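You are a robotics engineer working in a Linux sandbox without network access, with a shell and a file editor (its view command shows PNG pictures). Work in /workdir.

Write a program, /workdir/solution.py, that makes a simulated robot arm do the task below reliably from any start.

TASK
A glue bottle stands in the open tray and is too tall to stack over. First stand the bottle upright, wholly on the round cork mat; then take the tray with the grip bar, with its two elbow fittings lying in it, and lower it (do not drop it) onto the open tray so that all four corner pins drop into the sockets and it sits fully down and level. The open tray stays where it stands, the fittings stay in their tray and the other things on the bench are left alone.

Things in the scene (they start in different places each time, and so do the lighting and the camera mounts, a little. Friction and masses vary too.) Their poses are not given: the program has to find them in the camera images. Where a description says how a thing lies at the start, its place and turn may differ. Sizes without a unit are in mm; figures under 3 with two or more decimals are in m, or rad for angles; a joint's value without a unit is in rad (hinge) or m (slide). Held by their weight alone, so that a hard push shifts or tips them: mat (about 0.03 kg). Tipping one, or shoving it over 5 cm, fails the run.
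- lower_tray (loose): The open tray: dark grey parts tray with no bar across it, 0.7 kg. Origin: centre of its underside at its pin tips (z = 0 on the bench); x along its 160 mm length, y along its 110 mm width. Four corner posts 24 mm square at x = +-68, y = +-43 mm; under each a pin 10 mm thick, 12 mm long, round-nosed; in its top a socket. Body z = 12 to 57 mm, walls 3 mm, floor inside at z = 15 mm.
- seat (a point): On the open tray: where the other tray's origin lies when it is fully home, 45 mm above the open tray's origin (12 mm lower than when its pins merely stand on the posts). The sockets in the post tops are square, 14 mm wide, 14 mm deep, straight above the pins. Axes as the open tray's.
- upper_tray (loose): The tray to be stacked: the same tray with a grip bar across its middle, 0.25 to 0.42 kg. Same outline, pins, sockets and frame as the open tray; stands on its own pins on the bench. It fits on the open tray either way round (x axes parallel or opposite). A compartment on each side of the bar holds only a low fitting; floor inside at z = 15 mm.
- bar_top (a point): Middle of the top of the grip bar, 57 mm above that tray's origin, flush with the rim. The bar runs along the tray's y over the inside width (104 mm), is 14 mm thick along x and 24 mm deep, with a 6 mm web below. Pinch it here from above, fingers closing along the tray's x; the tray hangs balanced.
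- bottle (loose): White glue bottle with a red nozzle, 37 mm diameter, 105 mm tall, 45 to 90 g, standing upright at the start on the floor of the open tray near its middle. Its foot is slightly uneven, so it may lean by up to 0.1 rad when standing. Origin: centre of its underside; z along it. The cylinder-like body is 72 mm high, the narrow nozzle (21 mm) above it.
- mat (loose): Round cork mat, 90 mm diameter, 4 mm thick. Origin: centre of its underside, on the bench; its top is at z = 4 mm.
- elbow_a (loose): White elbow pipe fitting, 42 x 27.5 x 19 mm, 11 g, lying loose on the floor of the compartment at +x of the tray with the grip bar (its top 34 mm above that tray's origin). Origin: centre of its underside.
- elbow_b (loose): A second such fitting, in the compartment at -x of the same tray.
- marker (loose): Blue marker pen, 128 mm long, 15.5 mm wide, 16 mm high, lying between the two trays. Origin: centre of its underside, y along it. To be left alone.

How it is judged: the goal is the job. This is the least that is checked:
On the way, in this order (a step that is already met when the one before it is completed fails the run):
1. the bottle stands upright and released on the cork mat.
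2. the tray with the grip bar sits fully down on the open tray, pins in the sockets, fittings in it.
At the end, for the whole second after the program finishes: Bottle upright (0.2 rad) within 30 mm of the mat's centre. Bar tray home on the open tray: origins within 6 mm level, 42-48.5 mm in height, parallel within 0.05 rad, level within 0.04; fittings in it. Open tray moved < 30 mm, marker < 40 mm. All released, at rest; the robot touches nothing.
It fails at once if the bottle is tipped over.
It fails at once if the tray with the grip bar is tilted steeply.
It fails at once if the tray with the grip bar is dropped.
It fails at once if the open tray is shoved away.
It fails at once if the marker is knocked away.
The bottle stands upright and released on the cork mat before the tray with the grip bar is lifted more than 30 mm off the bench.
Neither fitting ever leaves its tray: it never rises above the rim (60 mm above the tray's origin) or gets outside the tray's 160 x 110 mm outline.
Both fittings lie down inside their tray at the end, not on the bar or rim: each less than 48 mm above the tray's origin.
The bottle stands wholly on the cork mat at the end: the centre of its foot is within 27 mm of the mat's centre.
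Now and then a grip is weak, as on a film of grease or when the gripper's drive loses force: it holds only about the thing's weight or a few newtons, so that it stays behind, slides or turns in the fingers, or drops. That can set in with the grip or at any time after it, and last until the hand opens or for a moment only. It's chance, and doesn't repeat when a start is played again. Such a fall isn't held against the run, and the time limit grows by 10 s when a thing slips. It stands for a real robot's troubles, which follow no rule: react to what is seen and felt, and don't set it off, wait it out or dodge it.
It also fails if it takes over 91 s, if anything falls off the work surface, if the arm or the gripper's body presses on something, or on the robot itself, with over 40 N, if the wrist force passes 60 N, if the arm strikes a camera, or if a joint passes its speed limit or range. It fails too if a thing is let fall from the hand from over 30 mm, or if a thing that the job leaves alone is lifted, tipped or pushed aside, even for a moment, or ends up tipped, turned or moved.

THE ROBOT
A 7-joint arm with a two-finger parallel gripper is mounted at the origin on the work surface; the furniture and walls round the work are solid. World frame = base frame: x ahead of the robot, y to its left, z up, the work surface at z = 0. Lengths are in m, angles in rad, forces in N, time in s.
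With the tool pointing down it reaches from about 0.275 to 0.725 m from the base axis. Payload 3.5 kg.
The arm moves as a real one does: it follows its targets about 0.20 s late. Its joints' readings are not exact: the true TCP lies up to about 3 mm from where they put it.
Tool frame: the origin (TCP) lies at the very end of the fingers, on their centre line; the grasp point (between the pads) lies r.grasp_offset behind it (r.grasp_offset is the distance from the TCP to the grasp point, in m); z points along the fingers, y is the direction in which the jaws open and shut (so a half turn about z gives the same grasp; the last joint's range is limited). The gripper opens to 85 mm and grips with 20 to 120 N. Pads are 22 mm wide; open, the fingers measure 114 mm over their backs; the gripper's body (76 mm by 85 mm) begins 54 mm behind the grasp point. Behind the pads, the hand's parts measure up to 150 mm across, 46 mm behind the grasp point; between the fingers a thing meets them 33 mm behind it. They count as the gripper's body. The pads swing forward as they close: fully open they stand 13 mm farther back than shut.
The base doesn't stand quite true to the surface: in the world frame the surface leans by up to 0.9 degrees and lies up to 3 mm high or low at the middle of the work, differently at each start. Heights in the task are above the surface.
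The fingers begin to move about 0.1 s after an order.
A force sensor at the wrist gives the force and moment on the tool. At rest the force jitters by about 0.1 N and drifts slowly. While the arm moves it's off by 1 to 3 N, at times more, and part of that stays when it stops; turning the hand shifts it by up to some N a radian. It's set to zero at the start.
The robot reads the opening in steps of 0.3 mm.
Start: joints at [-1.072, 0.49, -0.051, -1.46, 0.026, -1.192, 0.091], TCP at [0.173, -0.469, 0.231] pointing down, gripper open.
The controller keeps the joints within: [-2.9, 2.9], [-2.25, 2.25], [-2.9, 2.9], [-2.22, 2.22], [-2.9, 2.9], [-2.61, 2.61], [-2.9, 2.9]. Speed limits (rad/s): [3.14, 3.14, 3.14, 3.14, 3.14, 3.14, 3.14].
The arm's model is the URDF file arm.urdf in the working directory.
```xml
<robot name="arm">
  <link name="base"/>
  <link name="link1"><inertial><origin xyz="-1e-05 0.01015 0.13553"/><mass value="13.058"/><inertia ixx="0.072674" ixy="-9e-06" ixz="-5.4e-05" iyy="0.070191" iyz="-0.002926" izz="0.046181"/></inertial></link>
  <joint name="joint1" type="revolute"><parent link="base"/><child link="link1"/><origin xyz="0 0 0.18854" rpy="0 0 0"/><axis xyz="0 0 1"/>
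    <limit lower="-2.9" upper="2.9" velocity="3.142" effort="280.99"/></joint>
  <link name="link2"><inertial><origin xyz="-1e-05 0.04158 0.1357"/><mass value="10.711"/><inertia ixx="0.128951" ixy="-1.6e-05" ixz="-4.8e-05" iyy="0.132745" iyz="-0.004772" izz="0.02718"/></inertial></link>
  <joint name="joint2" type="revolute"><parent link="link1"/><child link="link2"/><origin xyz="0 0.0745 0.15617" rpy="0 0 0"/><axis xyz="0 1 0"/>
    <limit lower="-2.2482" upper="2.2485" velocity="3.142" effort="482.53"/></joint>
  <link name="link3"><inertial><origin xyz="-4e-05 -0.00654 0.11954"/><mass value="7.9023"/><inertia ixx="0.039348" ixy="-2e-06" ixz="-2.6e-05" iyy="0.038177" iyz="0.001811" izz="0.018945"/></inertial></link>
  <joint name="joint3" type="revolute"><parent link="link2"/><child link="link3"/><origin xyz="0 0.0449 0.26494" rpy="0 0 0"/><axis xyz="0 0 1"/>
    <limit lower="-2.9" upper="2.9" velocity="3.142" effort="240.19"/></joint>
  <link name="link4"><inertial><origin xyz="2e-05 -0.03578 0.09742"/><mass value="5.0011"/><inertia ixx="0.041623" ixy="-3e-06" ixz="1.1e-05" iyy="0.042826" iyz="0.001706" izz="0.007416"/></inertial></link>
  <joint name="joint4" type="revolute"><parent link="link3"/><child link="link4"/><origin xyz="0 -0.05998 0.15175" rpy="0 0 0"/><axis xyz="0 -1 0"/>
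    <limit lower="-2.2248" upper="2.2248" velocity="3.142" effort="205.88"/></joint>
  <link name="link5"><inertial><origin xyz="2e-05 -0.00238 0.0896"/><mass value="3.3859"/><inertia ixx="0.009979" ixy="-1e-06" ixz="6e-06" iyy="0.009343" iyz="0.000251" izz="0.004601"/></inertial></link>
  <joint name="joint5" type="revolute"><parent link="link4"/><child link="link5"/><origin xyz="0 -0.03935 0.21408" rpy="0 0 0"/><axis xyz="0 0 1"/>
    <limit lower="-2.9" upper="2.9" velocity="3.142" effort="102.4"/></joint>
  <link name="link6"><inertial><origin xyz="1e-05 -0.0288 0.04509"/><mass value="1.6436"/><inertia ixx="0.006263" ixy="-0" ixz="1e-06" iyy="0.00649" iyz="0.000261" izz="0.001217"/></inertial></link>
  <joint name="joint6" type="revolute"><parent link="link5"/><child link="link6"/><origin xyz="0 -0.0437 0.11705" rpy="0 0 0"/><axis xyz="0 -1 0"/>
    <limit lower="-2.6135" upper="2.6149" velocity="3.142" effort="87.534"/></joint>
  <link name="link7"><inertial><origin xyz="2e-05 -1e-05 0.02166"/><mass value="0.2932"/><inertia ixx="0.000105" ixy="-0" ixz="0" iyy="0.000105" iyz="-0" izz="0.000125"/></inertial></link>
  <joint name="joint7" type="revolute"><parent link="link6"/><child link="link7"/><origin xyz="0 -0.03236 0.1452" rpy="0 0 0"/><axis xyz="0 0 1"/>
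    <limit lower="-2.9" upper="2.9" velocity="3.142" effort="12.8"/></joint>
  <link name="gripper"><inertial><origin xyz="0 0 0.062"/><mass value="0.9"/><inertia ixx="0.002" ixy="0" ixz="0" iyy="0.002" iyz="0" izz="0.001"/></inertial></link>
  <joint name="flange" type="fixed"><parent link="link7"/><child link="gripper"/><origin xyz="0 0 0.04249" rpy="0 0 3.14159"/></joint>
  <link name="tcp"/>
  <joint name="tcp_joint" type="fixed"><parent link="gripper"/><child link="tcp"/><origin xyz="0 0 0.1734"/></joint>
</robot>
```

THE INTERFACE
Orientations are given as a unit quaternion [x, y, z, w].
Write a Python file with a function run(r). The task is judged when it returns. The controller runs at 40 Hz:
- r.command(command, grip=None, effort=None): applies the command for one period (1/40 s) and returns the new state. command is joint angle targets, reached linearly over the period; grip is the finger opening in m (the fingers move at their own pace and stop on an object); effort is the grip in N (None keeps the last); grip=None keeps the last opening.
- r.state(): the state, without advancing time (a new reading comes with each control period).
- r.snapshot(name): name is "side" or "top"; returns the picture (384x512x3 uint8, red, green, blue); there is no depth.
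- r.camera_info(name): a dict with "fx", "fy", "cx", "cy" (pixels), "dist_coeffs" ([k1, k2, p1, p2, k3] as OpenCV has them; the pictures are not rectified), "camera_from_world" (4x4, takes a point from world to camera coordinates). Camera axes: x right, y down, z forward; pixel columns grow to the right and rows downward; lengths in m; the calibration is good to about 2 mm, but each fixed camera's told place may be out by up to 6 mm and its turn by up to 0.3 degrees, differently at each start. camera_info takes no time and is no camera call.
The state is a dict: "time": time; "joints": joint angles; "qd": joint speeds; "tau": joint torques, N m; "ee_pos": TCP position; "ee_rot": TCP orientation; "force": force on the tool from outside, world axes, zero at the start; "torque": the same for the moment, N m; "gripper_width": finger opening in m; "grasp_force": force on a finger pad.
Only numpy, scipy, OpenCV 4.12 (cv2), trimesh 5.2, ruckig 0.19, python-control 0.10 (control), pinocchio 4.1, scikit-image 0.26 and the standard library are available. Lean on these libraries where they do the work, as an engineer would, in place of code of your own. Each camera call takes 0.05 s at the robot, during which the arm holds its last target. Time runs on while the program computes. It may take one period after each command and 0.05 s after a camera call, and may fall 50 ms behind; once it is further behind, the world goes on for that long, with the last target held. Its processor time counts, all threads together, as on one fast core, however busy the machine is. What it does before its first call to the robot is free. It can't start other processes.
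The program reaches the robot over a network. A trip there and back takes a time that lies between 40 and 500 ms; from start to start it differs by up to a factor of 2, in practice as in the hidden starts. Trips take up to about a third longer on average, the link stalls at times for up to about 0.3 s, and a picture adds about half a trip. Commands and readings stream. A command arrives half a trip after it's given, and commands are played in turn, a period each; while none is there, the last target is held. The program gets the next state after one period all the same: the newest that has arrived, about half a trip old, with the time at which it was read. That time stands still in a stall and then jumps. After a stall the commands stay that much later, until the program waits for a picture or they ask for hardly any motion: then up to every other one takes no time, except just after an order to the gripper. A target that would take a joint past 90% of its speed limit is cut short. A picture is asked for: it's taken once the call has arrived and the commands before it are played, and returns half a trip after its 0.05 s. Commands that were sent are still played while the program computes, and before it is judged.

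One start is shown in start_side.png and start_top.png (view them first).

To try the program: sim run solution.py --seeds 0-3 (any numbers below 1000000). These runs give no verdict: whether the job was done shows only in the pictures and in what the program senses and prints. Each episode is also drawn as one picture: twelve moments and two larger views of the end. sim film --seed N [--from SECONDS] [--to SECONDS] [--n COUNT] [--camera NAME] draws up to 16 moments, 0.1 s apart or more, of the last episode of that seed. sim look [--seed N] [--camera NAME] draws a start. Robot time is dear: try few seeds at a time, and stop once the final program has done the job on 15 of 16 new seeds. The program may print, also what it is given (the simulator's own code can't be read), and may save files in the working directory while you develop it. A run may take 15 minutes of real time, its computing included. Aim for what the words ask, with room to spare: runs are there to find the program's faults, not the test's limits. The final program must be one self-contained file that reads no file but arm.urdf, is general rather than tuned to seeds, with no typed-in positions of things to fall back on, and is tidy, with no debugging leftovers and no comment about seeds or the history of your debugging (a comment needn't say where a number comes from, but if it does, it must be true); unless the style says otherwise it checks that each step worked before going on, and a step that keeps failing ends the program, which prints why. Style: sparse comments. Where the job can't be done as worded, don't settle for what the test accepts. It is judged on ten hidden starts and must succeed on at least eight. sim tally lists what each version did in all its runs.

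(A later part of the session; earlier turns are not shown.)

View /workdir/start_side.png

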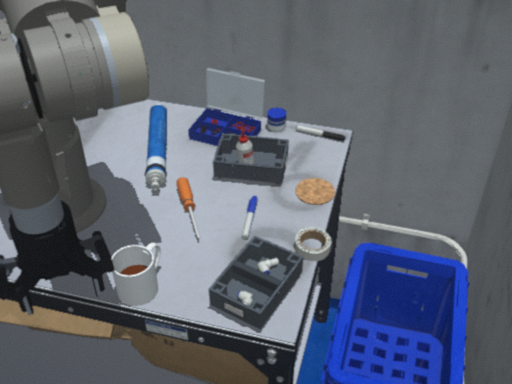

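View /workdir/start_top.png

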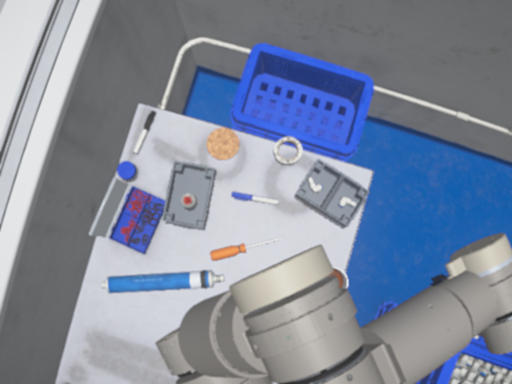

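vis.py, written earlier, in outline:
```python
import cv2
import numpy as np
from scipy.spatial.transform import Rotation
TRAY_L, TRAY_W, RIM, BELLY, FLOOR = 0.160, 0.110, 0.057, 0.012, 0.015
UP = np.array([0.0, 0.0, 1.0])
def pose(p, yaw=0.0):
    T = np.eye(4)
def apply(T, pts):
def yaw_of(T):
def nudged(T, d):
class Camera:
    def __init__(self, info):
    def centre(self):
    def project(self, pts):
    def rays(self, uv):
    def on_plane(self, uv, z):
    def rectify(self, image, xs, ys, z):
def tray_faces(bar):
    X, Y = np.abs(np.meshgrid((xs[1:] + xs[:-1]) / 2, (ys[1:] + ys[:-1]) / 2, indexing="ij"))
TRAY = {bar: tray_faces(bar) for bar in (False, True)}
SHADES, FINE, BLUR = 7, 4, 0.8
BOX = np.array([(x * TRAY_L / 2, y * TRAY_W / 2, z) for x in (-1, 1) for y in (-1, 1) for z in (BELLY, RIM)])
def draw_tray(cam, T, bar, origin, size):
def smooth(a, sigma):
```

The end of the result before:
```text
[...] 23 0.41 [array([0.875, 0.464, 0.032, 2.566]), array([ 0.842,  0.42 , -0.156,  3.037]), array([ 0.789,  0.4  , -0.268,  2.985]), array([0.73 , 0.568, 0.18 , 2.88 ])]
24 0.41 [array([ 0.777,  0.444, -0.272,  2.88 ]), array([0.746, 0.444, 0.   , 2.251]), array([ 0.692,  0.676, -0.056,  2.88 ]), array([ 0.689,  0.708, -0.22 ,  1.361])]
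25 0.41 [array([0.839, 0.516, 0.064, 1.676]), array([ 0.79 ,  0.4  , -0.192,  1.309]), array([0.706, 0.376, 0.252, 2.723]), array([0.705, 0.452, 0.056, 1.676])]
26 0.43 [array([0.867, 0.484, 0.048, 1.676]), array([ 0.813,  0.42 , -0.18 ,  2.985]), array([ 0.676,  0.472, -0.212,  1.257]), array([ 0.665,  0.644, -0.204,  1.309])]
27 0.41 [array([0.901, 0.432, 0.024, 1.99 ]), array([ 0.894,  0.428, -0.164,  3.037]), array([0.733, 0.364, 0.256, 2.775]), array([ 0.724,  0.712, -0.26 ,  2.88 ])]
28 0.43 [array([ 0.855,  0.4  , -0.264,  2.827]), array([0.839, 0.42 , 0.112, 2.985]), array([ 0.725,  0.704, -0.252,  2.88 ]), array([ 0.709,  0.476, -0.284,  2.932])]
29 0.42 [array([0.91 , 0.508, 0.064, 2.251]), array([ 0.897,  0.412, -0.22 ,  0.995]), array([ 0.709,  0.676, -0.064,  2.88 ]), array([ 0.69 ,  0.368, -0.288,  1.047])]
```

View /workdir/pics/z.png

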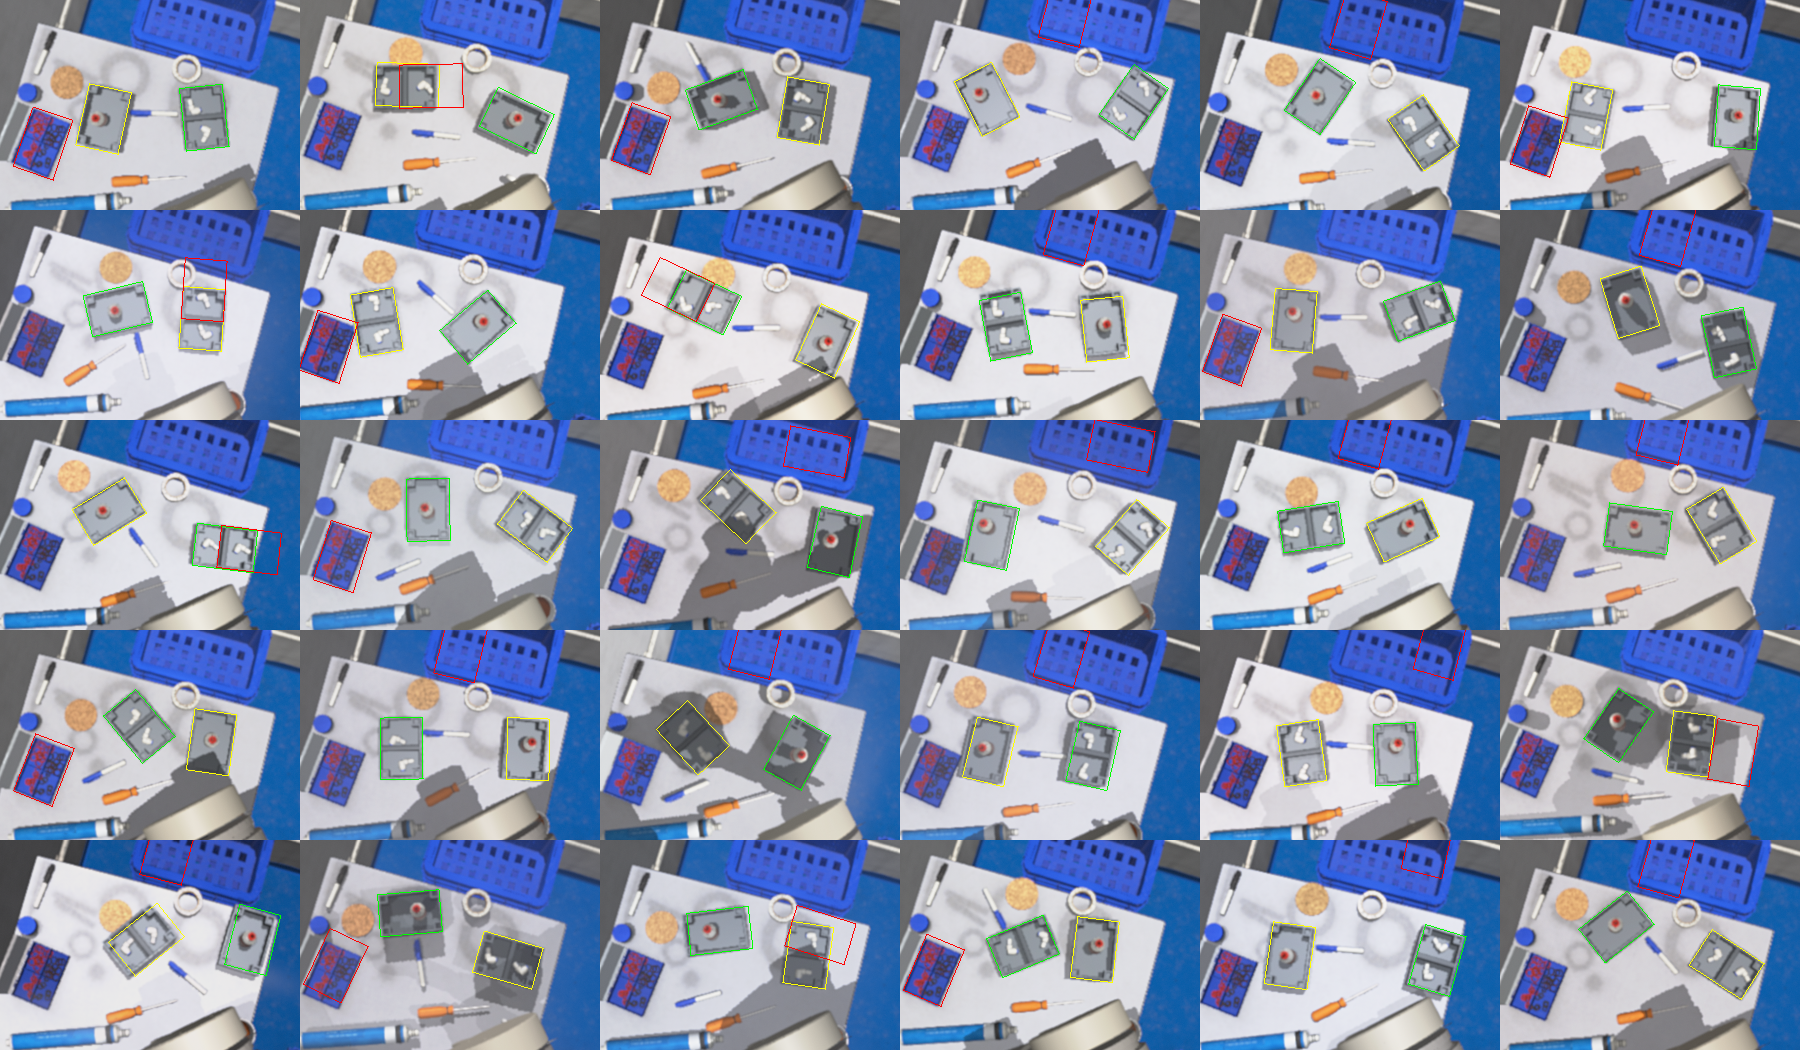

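```bash
cd /workdir; cat >> vis.py <<'E'

def window(cam, pts, shape, margin):
    uv = cam.project(pts)
    lo = np.maximum(np.floor(uv.min(0) - margin), 0).astype(int)
    hi = np.minimum(np.ceil(uv.max(0) + margin), shape[1::-1]).astype(int)
    return lo, tuple((hi - lo).tolist()), np.s_[lo[1]:hi[1], lo[0]:hi[0]]

def shade_fit(cover, grey, w, local=True):
    A = cover.reshape(-1, cover.shape[2]); Aw = A * w.reshape(-1, 1)
    mean = np.median(grey)
    lv = np.linalg.solve(Aw.T @ A + 0.5 * np.eye(A.shape[1]), Aw.T @ grey.ravel() + 0.5 * mean).astype(np.float32)
    levels = np.broadcast_to(lv, cover.shape).copy()
    if local:
        cw = cover ** 2 * w[..., None]
        den = smooth(cw, LOC) + LAM
        for _ in range(3):
            res = grey - (cover * levels).sum(2)
            levels += smooth(cw * res[..., None], LOC) / den
    return levels
LOC, LAM = 2.5, 0.03

def coarse(cam, im, T, bar, reach=7):
    lo, size, roi = window(cam, apply(T, BOX), im.shape, reach + 4)
    grey = np.log(im[roi].astype(np.float32).mean(2) + 10)
    best = (-1,)
    for dyaw in (-0.05, 0, 0.05):
        T1 = nudged(T, np.array([0, 0, 0, 0, 0, dyaw]))
        cover = draw_tray(cam, T1, bar, lo, size)
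        model = cover @ np.log(np.float32([2.2, 1.3, 1.2, .8, .8, .8, .8]))
        def feat(a):
            g = np.dstack(np.gradient(a)); 
            return (g / np.sqrt((g ** 2).sum(2, keepdims=True) + 0.04 ** 2)).astype(np.float32)
        sc = cv2.matchTemplate(feat(grey), feat(model)[reach:-reach, reach:-reach], cv2.TM_CCORR)
        sc /= (feat(model) ** 2).sum()
        j, i = np.unravel_index(sc.argmax(), sc.shape)
        if sc[j, i] > best[0]:
            c = apply(T, [0, 0, RIM])
            T1[:3, 3] += cam.on_plane(cam.project(c) + [i - reach, j - reach], c[2])[0] - c
            best = (sc[j, i], T1)
    return best

def fit_tray(cam, im, T, bar, dbg=None, iters=8):
    lo, size, roi = window(cam, apply(T, BOX), im.shape, 6)
    rgb = im[roi].astype(np.float32)
    grey = rgb.mean(2)
    steps = np.diag([0.001, 0.001, 0, 0, 0, 0.012])[[0, 1, 5]]
    w = np.ones_like(grey)
    for it in range(iters):
        cover = draw_tray(cam, T, bar, lo, size)
        if it == 0:
            inside = cover[..., 0] < 0.02
            bright = inside & (grey > 1.35 * np.percentile(grey[inside], 75)) | inside & (np.ptp(rgb, axis=2) > 0.35 * rgb.max(2))
            ok = 1 - cv2.dilate(bright.astype(np.uint8), np.ones((3, 3), np.uint8)).astype(np.float32)
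            w = ok
        levels = shade_fit(cover, grey, w)
        model = (cover * levels).sum(2)
        res = grey - model
        J = np.stack([((draw_tray(cam, nudged(T, s), bar, lo, size) - draw_tray(cam, nudged(T, -s), bar, lo, size)) * levels).sum(2).ravel() / 2 for s in steps], 1)
        mag = np.linalg.norm(J[:, :2], axis=1).reshape(grey.shape)
        var = 3.0 ** 2 + (0.7 * mag) ** 2
        w = ok / (1 + res ** 2 / (4 * var))
        W = (w / var).reshape(-1, 1)
        d = np.linalg.solve(J.T @ (J * W), J.T @ (res.ravel() * W[:, 0]))
        T = nudged(T, 1.4 * d @ steps)
        if np.abs(d).max() < 0.04: break
    if dbg is not None: dbg.append(np.hstack([grey, model, 128 + 4 * res * ok]))
    return T, it, np.sqrt(np.mean((res*ok)[cover[...,0]<.9] ** 2))
E
cat > t2.py <<'E'
from vis import *
import pickle,time,os
np.set_printoptions(precision=2,suppress=True,linewidth=200)
dbg=[];R=[]
for s in range(30):
    d=pickle.load(open(f'data/s{s}.pkl','rb')); cams={n:Camera(i) for n,i in d['info'].items()}
    c=find_rects(cams,d['im'],2); out=[]
    t=time.time()
    for sc,x,y,a in c:
        T=pose([x,y,0],a)
        cs={b:{n:coarse(cams[n],d['im'][n],T,b) for n in cams} for b in (False,True)}
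        tot={b:sum(v[0] for v in cs[b].values()) for b in cs}
        bar=tot[True]>tot[False]
        f={n:fit_tray(cams[n],d['im'][n],cs[bar][n][1],bar,dbg) for n in cams}
        dd=np.r_[(f['side'][0][:2,3]-f['top'][0][:2,3])*1000,np.degrees((yaw_of(f['side'][0])-yaw_of(f['top'][0])+1.57)%np.pi-1.57)]
        out.append((bar,dd,np.array([tot[False],tot[True]]),[f[n][1] for n in f],np.array([f[n][2] for n in f])))
    R.append([out[0][1],out[1][1]])
    print(s,round(time.time()-t,2),*out[0],'|',*out[1])
R=np.array(R); print(R.mean((0,1)),R.std((0,1)),(R[:,0]-R[:,1]).std(0))
pickle.dump(dbg,open('dbg.pkl','wb'))
def tile(a):
    o=np.zeros((105,320),np.uint8); a=np.clip(a,0,255)[:105,:320]; o[:a.shape[0],:a.shape[1]]=a; return o
idx=[4,5,6,7,44,45,46,47]
im=np.vstack([np.hstack([tile(dbg[i]),tile(dbg[i+1])]) for i in idx[::2]])
cv2.imwrite('pics/z.png',cv2.resize(im,None,fx=3,fy=3,interpolation=cv2.INTER_NEAREST))
E
python3 t2.py
```

View /workdir/pics/z.png

```text
0 0.32 False [-5.    1.76 -0.21] [1.52 1.46] [5, 4] [ 7.48 10.03] | False [-6.41  7.48 -0.33] [1.45 1.32] [4, 5] [ 7.96 12.48]
1 0.36 False [  8.23 -16.25  -0.67] [1.6  1.33] [4, 6] [ 8.67 11.84] | False [  9.67 -15.5   -0.75] [1.62 1.57] [7, 5] [11.02 10.27]
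2 0.38 False [-0.65  8.16  0.  ] [1.35 1.17] [4, 7] [11.78 11.12] | False [-0.64  0.23  0.64] [1.4  1.34] [4, 7] [8.88 8.12]
3 0.43 False [ 2.26 -4.95  0.34] [1.54 1.5 ] [3, 6] [10.73 15.79] | False [ 3.58 -3.96  0.3 ] [1.37 1.15] [7, 5] [10.67  9.67]
4 0.48 False [ 4.03 -1.09 -0.03] [1.73 1.56] [5, 7] [6.61 9.01] | False [ 4.05 -3.4  -0.09] [1.62 1.56] [5, 5] [5.33 8.17]
5 0.37 False [ 0.91 -5.85 -0.25] [1.64 1.47] [5, 4] [ 8.53 12.48] | False [-2.78  5.57  0.3 ] [1.47 1.44] [7, 5] [11.45 11.64]
6 0.4 False [ 6.94  9.43 -0.58] [1.61 1.38] [4, 7] [ 7.38 10.62] | False [ 6.34  7.06 -0.83] [1.6  1.55] [4, 7] [ 5.76 11.98]
7 0.41 False [-4.99 -0.64  0.26] [1.67 1.47] [4, 6] [11.45 14.26] | False [-4.37  5.14  0.3 ] [1.51 1.46] [6, 4] [12.73 11.46]
8 0.47 False [ 4.18 -7.79 -0.  ] [1.63 1.58] [4, 5] [ 6.27 15.14] | False [ 2.   -7.08 -0.28] [1.57 1.35] [6, 6] [ 6.69 11.34]
9 0.37 True [-11.6    0.75  -0.24] [1.45 1.45] [5, 7] [ 7.3  16.13] | False [-8.13 -2.47 -0.27] [1.47 1.34] [4, 7] [ 7.14 13.19]
10 0.44 False [-3.39  1.89  0.53] [1.47 1.41] [4, 7] [ 5.59 12.99] | False [-2.04 10.09  0.06] [1.32 1.22] [7, 6] [5.89 9.58]
11 0.42 False [8.97 1.58 0.32] [1.36 1.32] [3, 7] [3.48 6.26] | False [8.66 2.58 0.59] [1.44 1.26] [4, 6] [4.2 5.3]
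12 0.4 False [-3.81 -4.58  0.39] [1.6  1.55] [3, 1] [ 9.16 13.17] | False [-6.08 -4.08  0.88] [1.67 1.46] [6, 4] [9.73 7.25]
13 0.47 False [-6.25  1.08 -0.74] [1.67 1.54] [4, 6] [8.94 7.52] | False [-7.72 -3.24 -0.24] [1.63 1.63] [4, 6] [ 7.77 14.52]
14 0.52 False [-1.95 -9.77 -0.62] [1.25 1.08] [3, 7] [4.85 9.36] | False [ -1.16 -12.23  -0.34] [1.34 1.32] [6, 6] [ 5.39 11.17]
15 0.47 False [ 0.5  -6.41 -0.21] [1.42 1.28] [6, 3] [8.45 9.26] | False [ -1.42 -13.51  -0.1 ] [1.58 1.56] [5, 6] [ 7.65 15.72]
16 0.49 True [ 7.63  0.79 -0.33] [1.57 1.57] [7, 7] [ 9.04 10.64] | False [ 8.15  1.39 -0.11] [1.71 1.45] [5, 7] [ 8.14 11.53]
17 0.4 False [ 5.24 -8.64  0.6 ] [1.57 1.35] [3, 4] [8.16 9.43] | False [  5.75 -11.65   0.27] [1.58 1.51] [4, 6] [6.72 9.93]
18 0.49 False [-4.56  6.91  0.51] [1.58 1.55] [6, 7] [ 9.6  11.42] | False [-4.16  0.97  0.58] [1.39 1.2 ] [5, 6] [ 6.63 10.49]
19 0.39 False [-1.91 -8.08  0.69] [1.48 1.4 ] [5, 7] [5.07 8.07] | False [ -0.79 -14.22   0.65] [1.66 1.47] [6, 5] [ 7.64 13.5 ]
20 0.6 False [3.9  3.42 0.39] [0.96 0.81] [7, 7] [7.48 7.2 ] | False [ 4.16 -2.09  0.54] [1.14 1.02] [6, 7] [3.4  5.06]
21 0.41 False [ -8.04 -11.19  -0.71] [1.3  1.28] [6, 7] [ 9.85 13.95] | False [ -8.35 -13.12  -1.09] [1.26 1.17] [4, 5] [10.48 10.81]
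22 0.36 False [-0.82  2.18 -0.17] [1.53 1.38] [5, 4] [ 6.12 12.22] | False [-2.15  7.65 -0.28] [1.44 1.38] [6, 6] [ 5.69 13.93]
23 0.47 False [-6.22  4.89  0.48] [1.5  1.31] [3, 7] [4.46 5.3 ] | True [-5.31  5.44  0.72] [1.16 1.18] [4, 7] [4.15 8.25]
24 0.56 False [  4.15 -22.99   0.62] [1.48 1.3 ] [7, 7] [ 9.08 14.59] | True [  7.89 -18.05  -0.2 ] [1.61 1.63] [4, 7] [ 8.76 16.19]
25 0.4 False [ 7.88  8.37 -0.36] [1.55 1.4 ] [5, 7] [5.77 5.47] | False [ 4.79 10.38 -0.57] [1.34 1.33] [3, 7] [3.7  5.23]
26 0.42 False [ 4.18 -7.31  0.14] [1.51 1.28] [6, 7] [10.6  11.01] | False [ 4.03 -8.39  0.03] [1.55 1.44] [4, 5] [4.42 9.12]
27 0.44 False [-0.4   6.9  -0.38] [1.55 1.5 ] [4, 7] [6.75 8.5 ] | False [-1.59  2.34 -0.11] [1.39 1.29] [6, 6] [ 8.12 10.25]
28 0.48 False [-0.82 -7.04  0.25] [1.51 1.49] [4, 5] [ 6.94 15.44] | False [ 2.14 -6.39  0.35] [1.4  1.28] [6, 7] [ 7.41 11.65]
29 0.5 False [ 4.17  0.26 -0.42] [1.73 1.54] [7, 2] [8.18 5.6 ] | False [ 0.48  1.78 -0.54] [1.65 1.59] [4, 5] [7.17 9.5 ]
[ 0.36 -2.26 -0.01] [5.25 7.77 0.46] [1.84 4.56 0.31]
```

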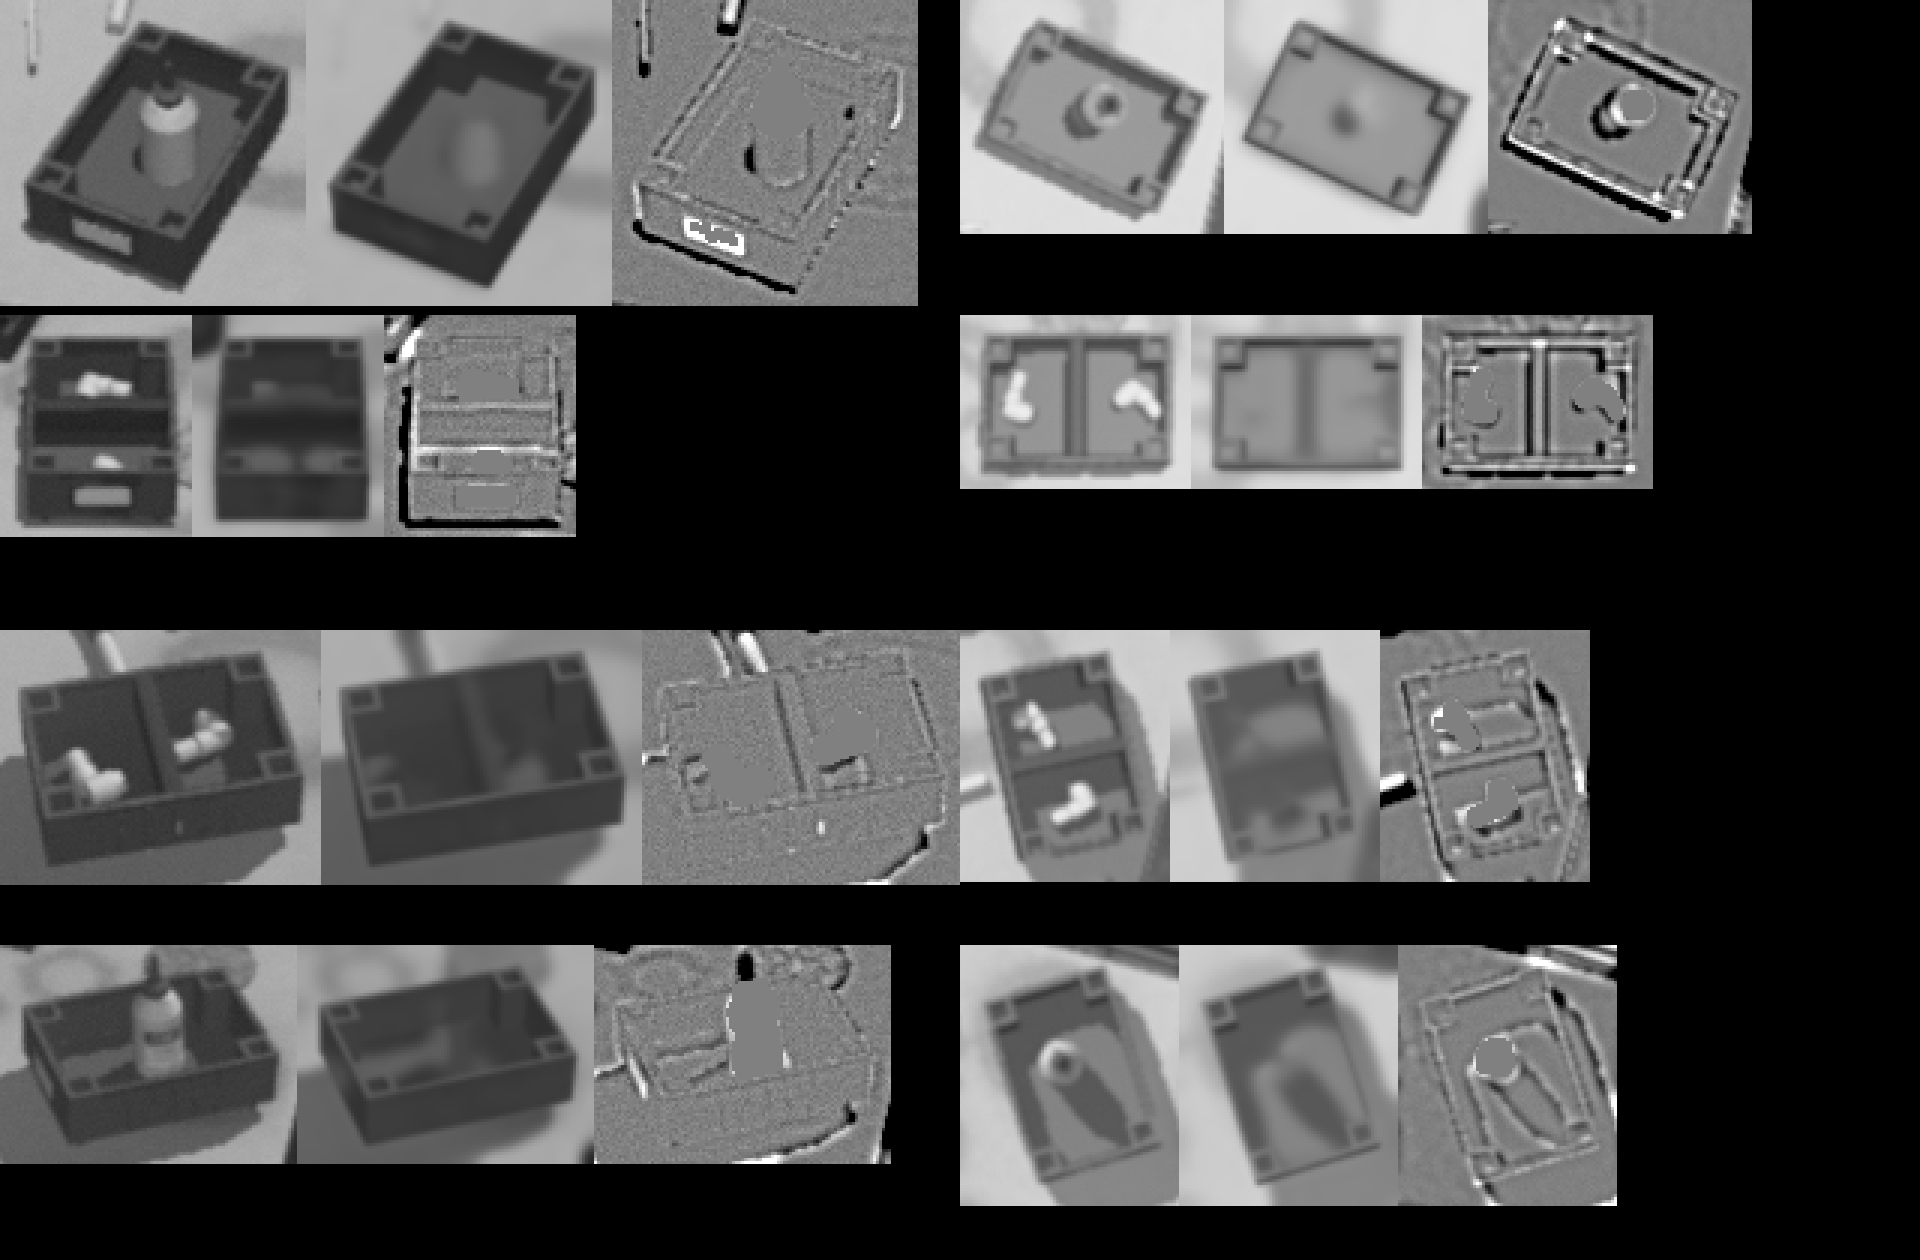

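```bash
cd /workdir; cat > t3.py <<'E'
import cv2,numpy as np,pickle
rows=[]
for s in (1,11,24,20):
    d=pickle.load(open(f'data/s{s}.pkl','rb'))
    a=d['im']['top'][120:250,150:380].astype(np.float32); b=d['im']['side'][120:340,190:330].astype(np.float32)
    def ch(a):
        return np.clip(128+ (a[...,1]*1.0-0.75*a[...,0]-.25*a[...,2])*10,0,255)
    f=lambda x,k:cv2.resize(x,None,fx=k,fy=k,interpolation=cv2.INTER_NEAREST)
    rows.append(np.hstack([f(a.mean(2),3),f(ch(a),3),cv2.resize(ch(b),(248,390))]))
cv2.imwrite('pics/z.png',np.vstack(rows))
d=pickle.load(open(f'data/s1.pkl','rb'))
print(d['im']['top'][150:206,190].tolist())
E
python3 t3.py
```

View /workdir/pics/z.png

```text
[[215, 181, 155], [211, 186, 169], [205, 190, 182], [195, 188, 184], [175, 173, 175], [146, 149, 152], [114, 117, 122], [82, 84, 87], [73, 75, 79], [81, 84, 87], [91, 94, 96], [110, 113, 117], [129, 134, 139], [142, 146, 151], [144, 149, 154], [142, 147, 153], [143, 148, 154], [141, 147, 151], [142, 148, 152], [142, 148, 152], [142, 148, 152], [141, 147, 151], [142, 149, 153], [143, 149, 153], [144, 148, 153], [142, 148, 151], [142, 148, 152], [143, 148, 152], [148, 151, 154], [157, 160, 164], [161, 163, 177], [151, 156, 186], [136, 143, 185], [124, 132, 170], [120, 127, 151], [130, 135, 145], [140, 145, 151], [143, 148, 153], [144, 149, 154], [143, 148, 153], [144, 148, 154], [144, 149, 154], [144, 150, 154], [145, 151, 154], [137, 144, 148], [123, 129, 132], [115, 120, 124], [115, 119, 122], [105, 106, 109], [110, 109, 110], [122, 121, 121], [145, 143, 144], [183, 180, 182], [212, 209, 211], [219, 217, 219], [219, 216, 217]]
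[ WARN:0@0.026] global loadsave.cpp:1063 imwrite_ Unsupported depth image for selected encoder is fallbacked to CV_8U.
```

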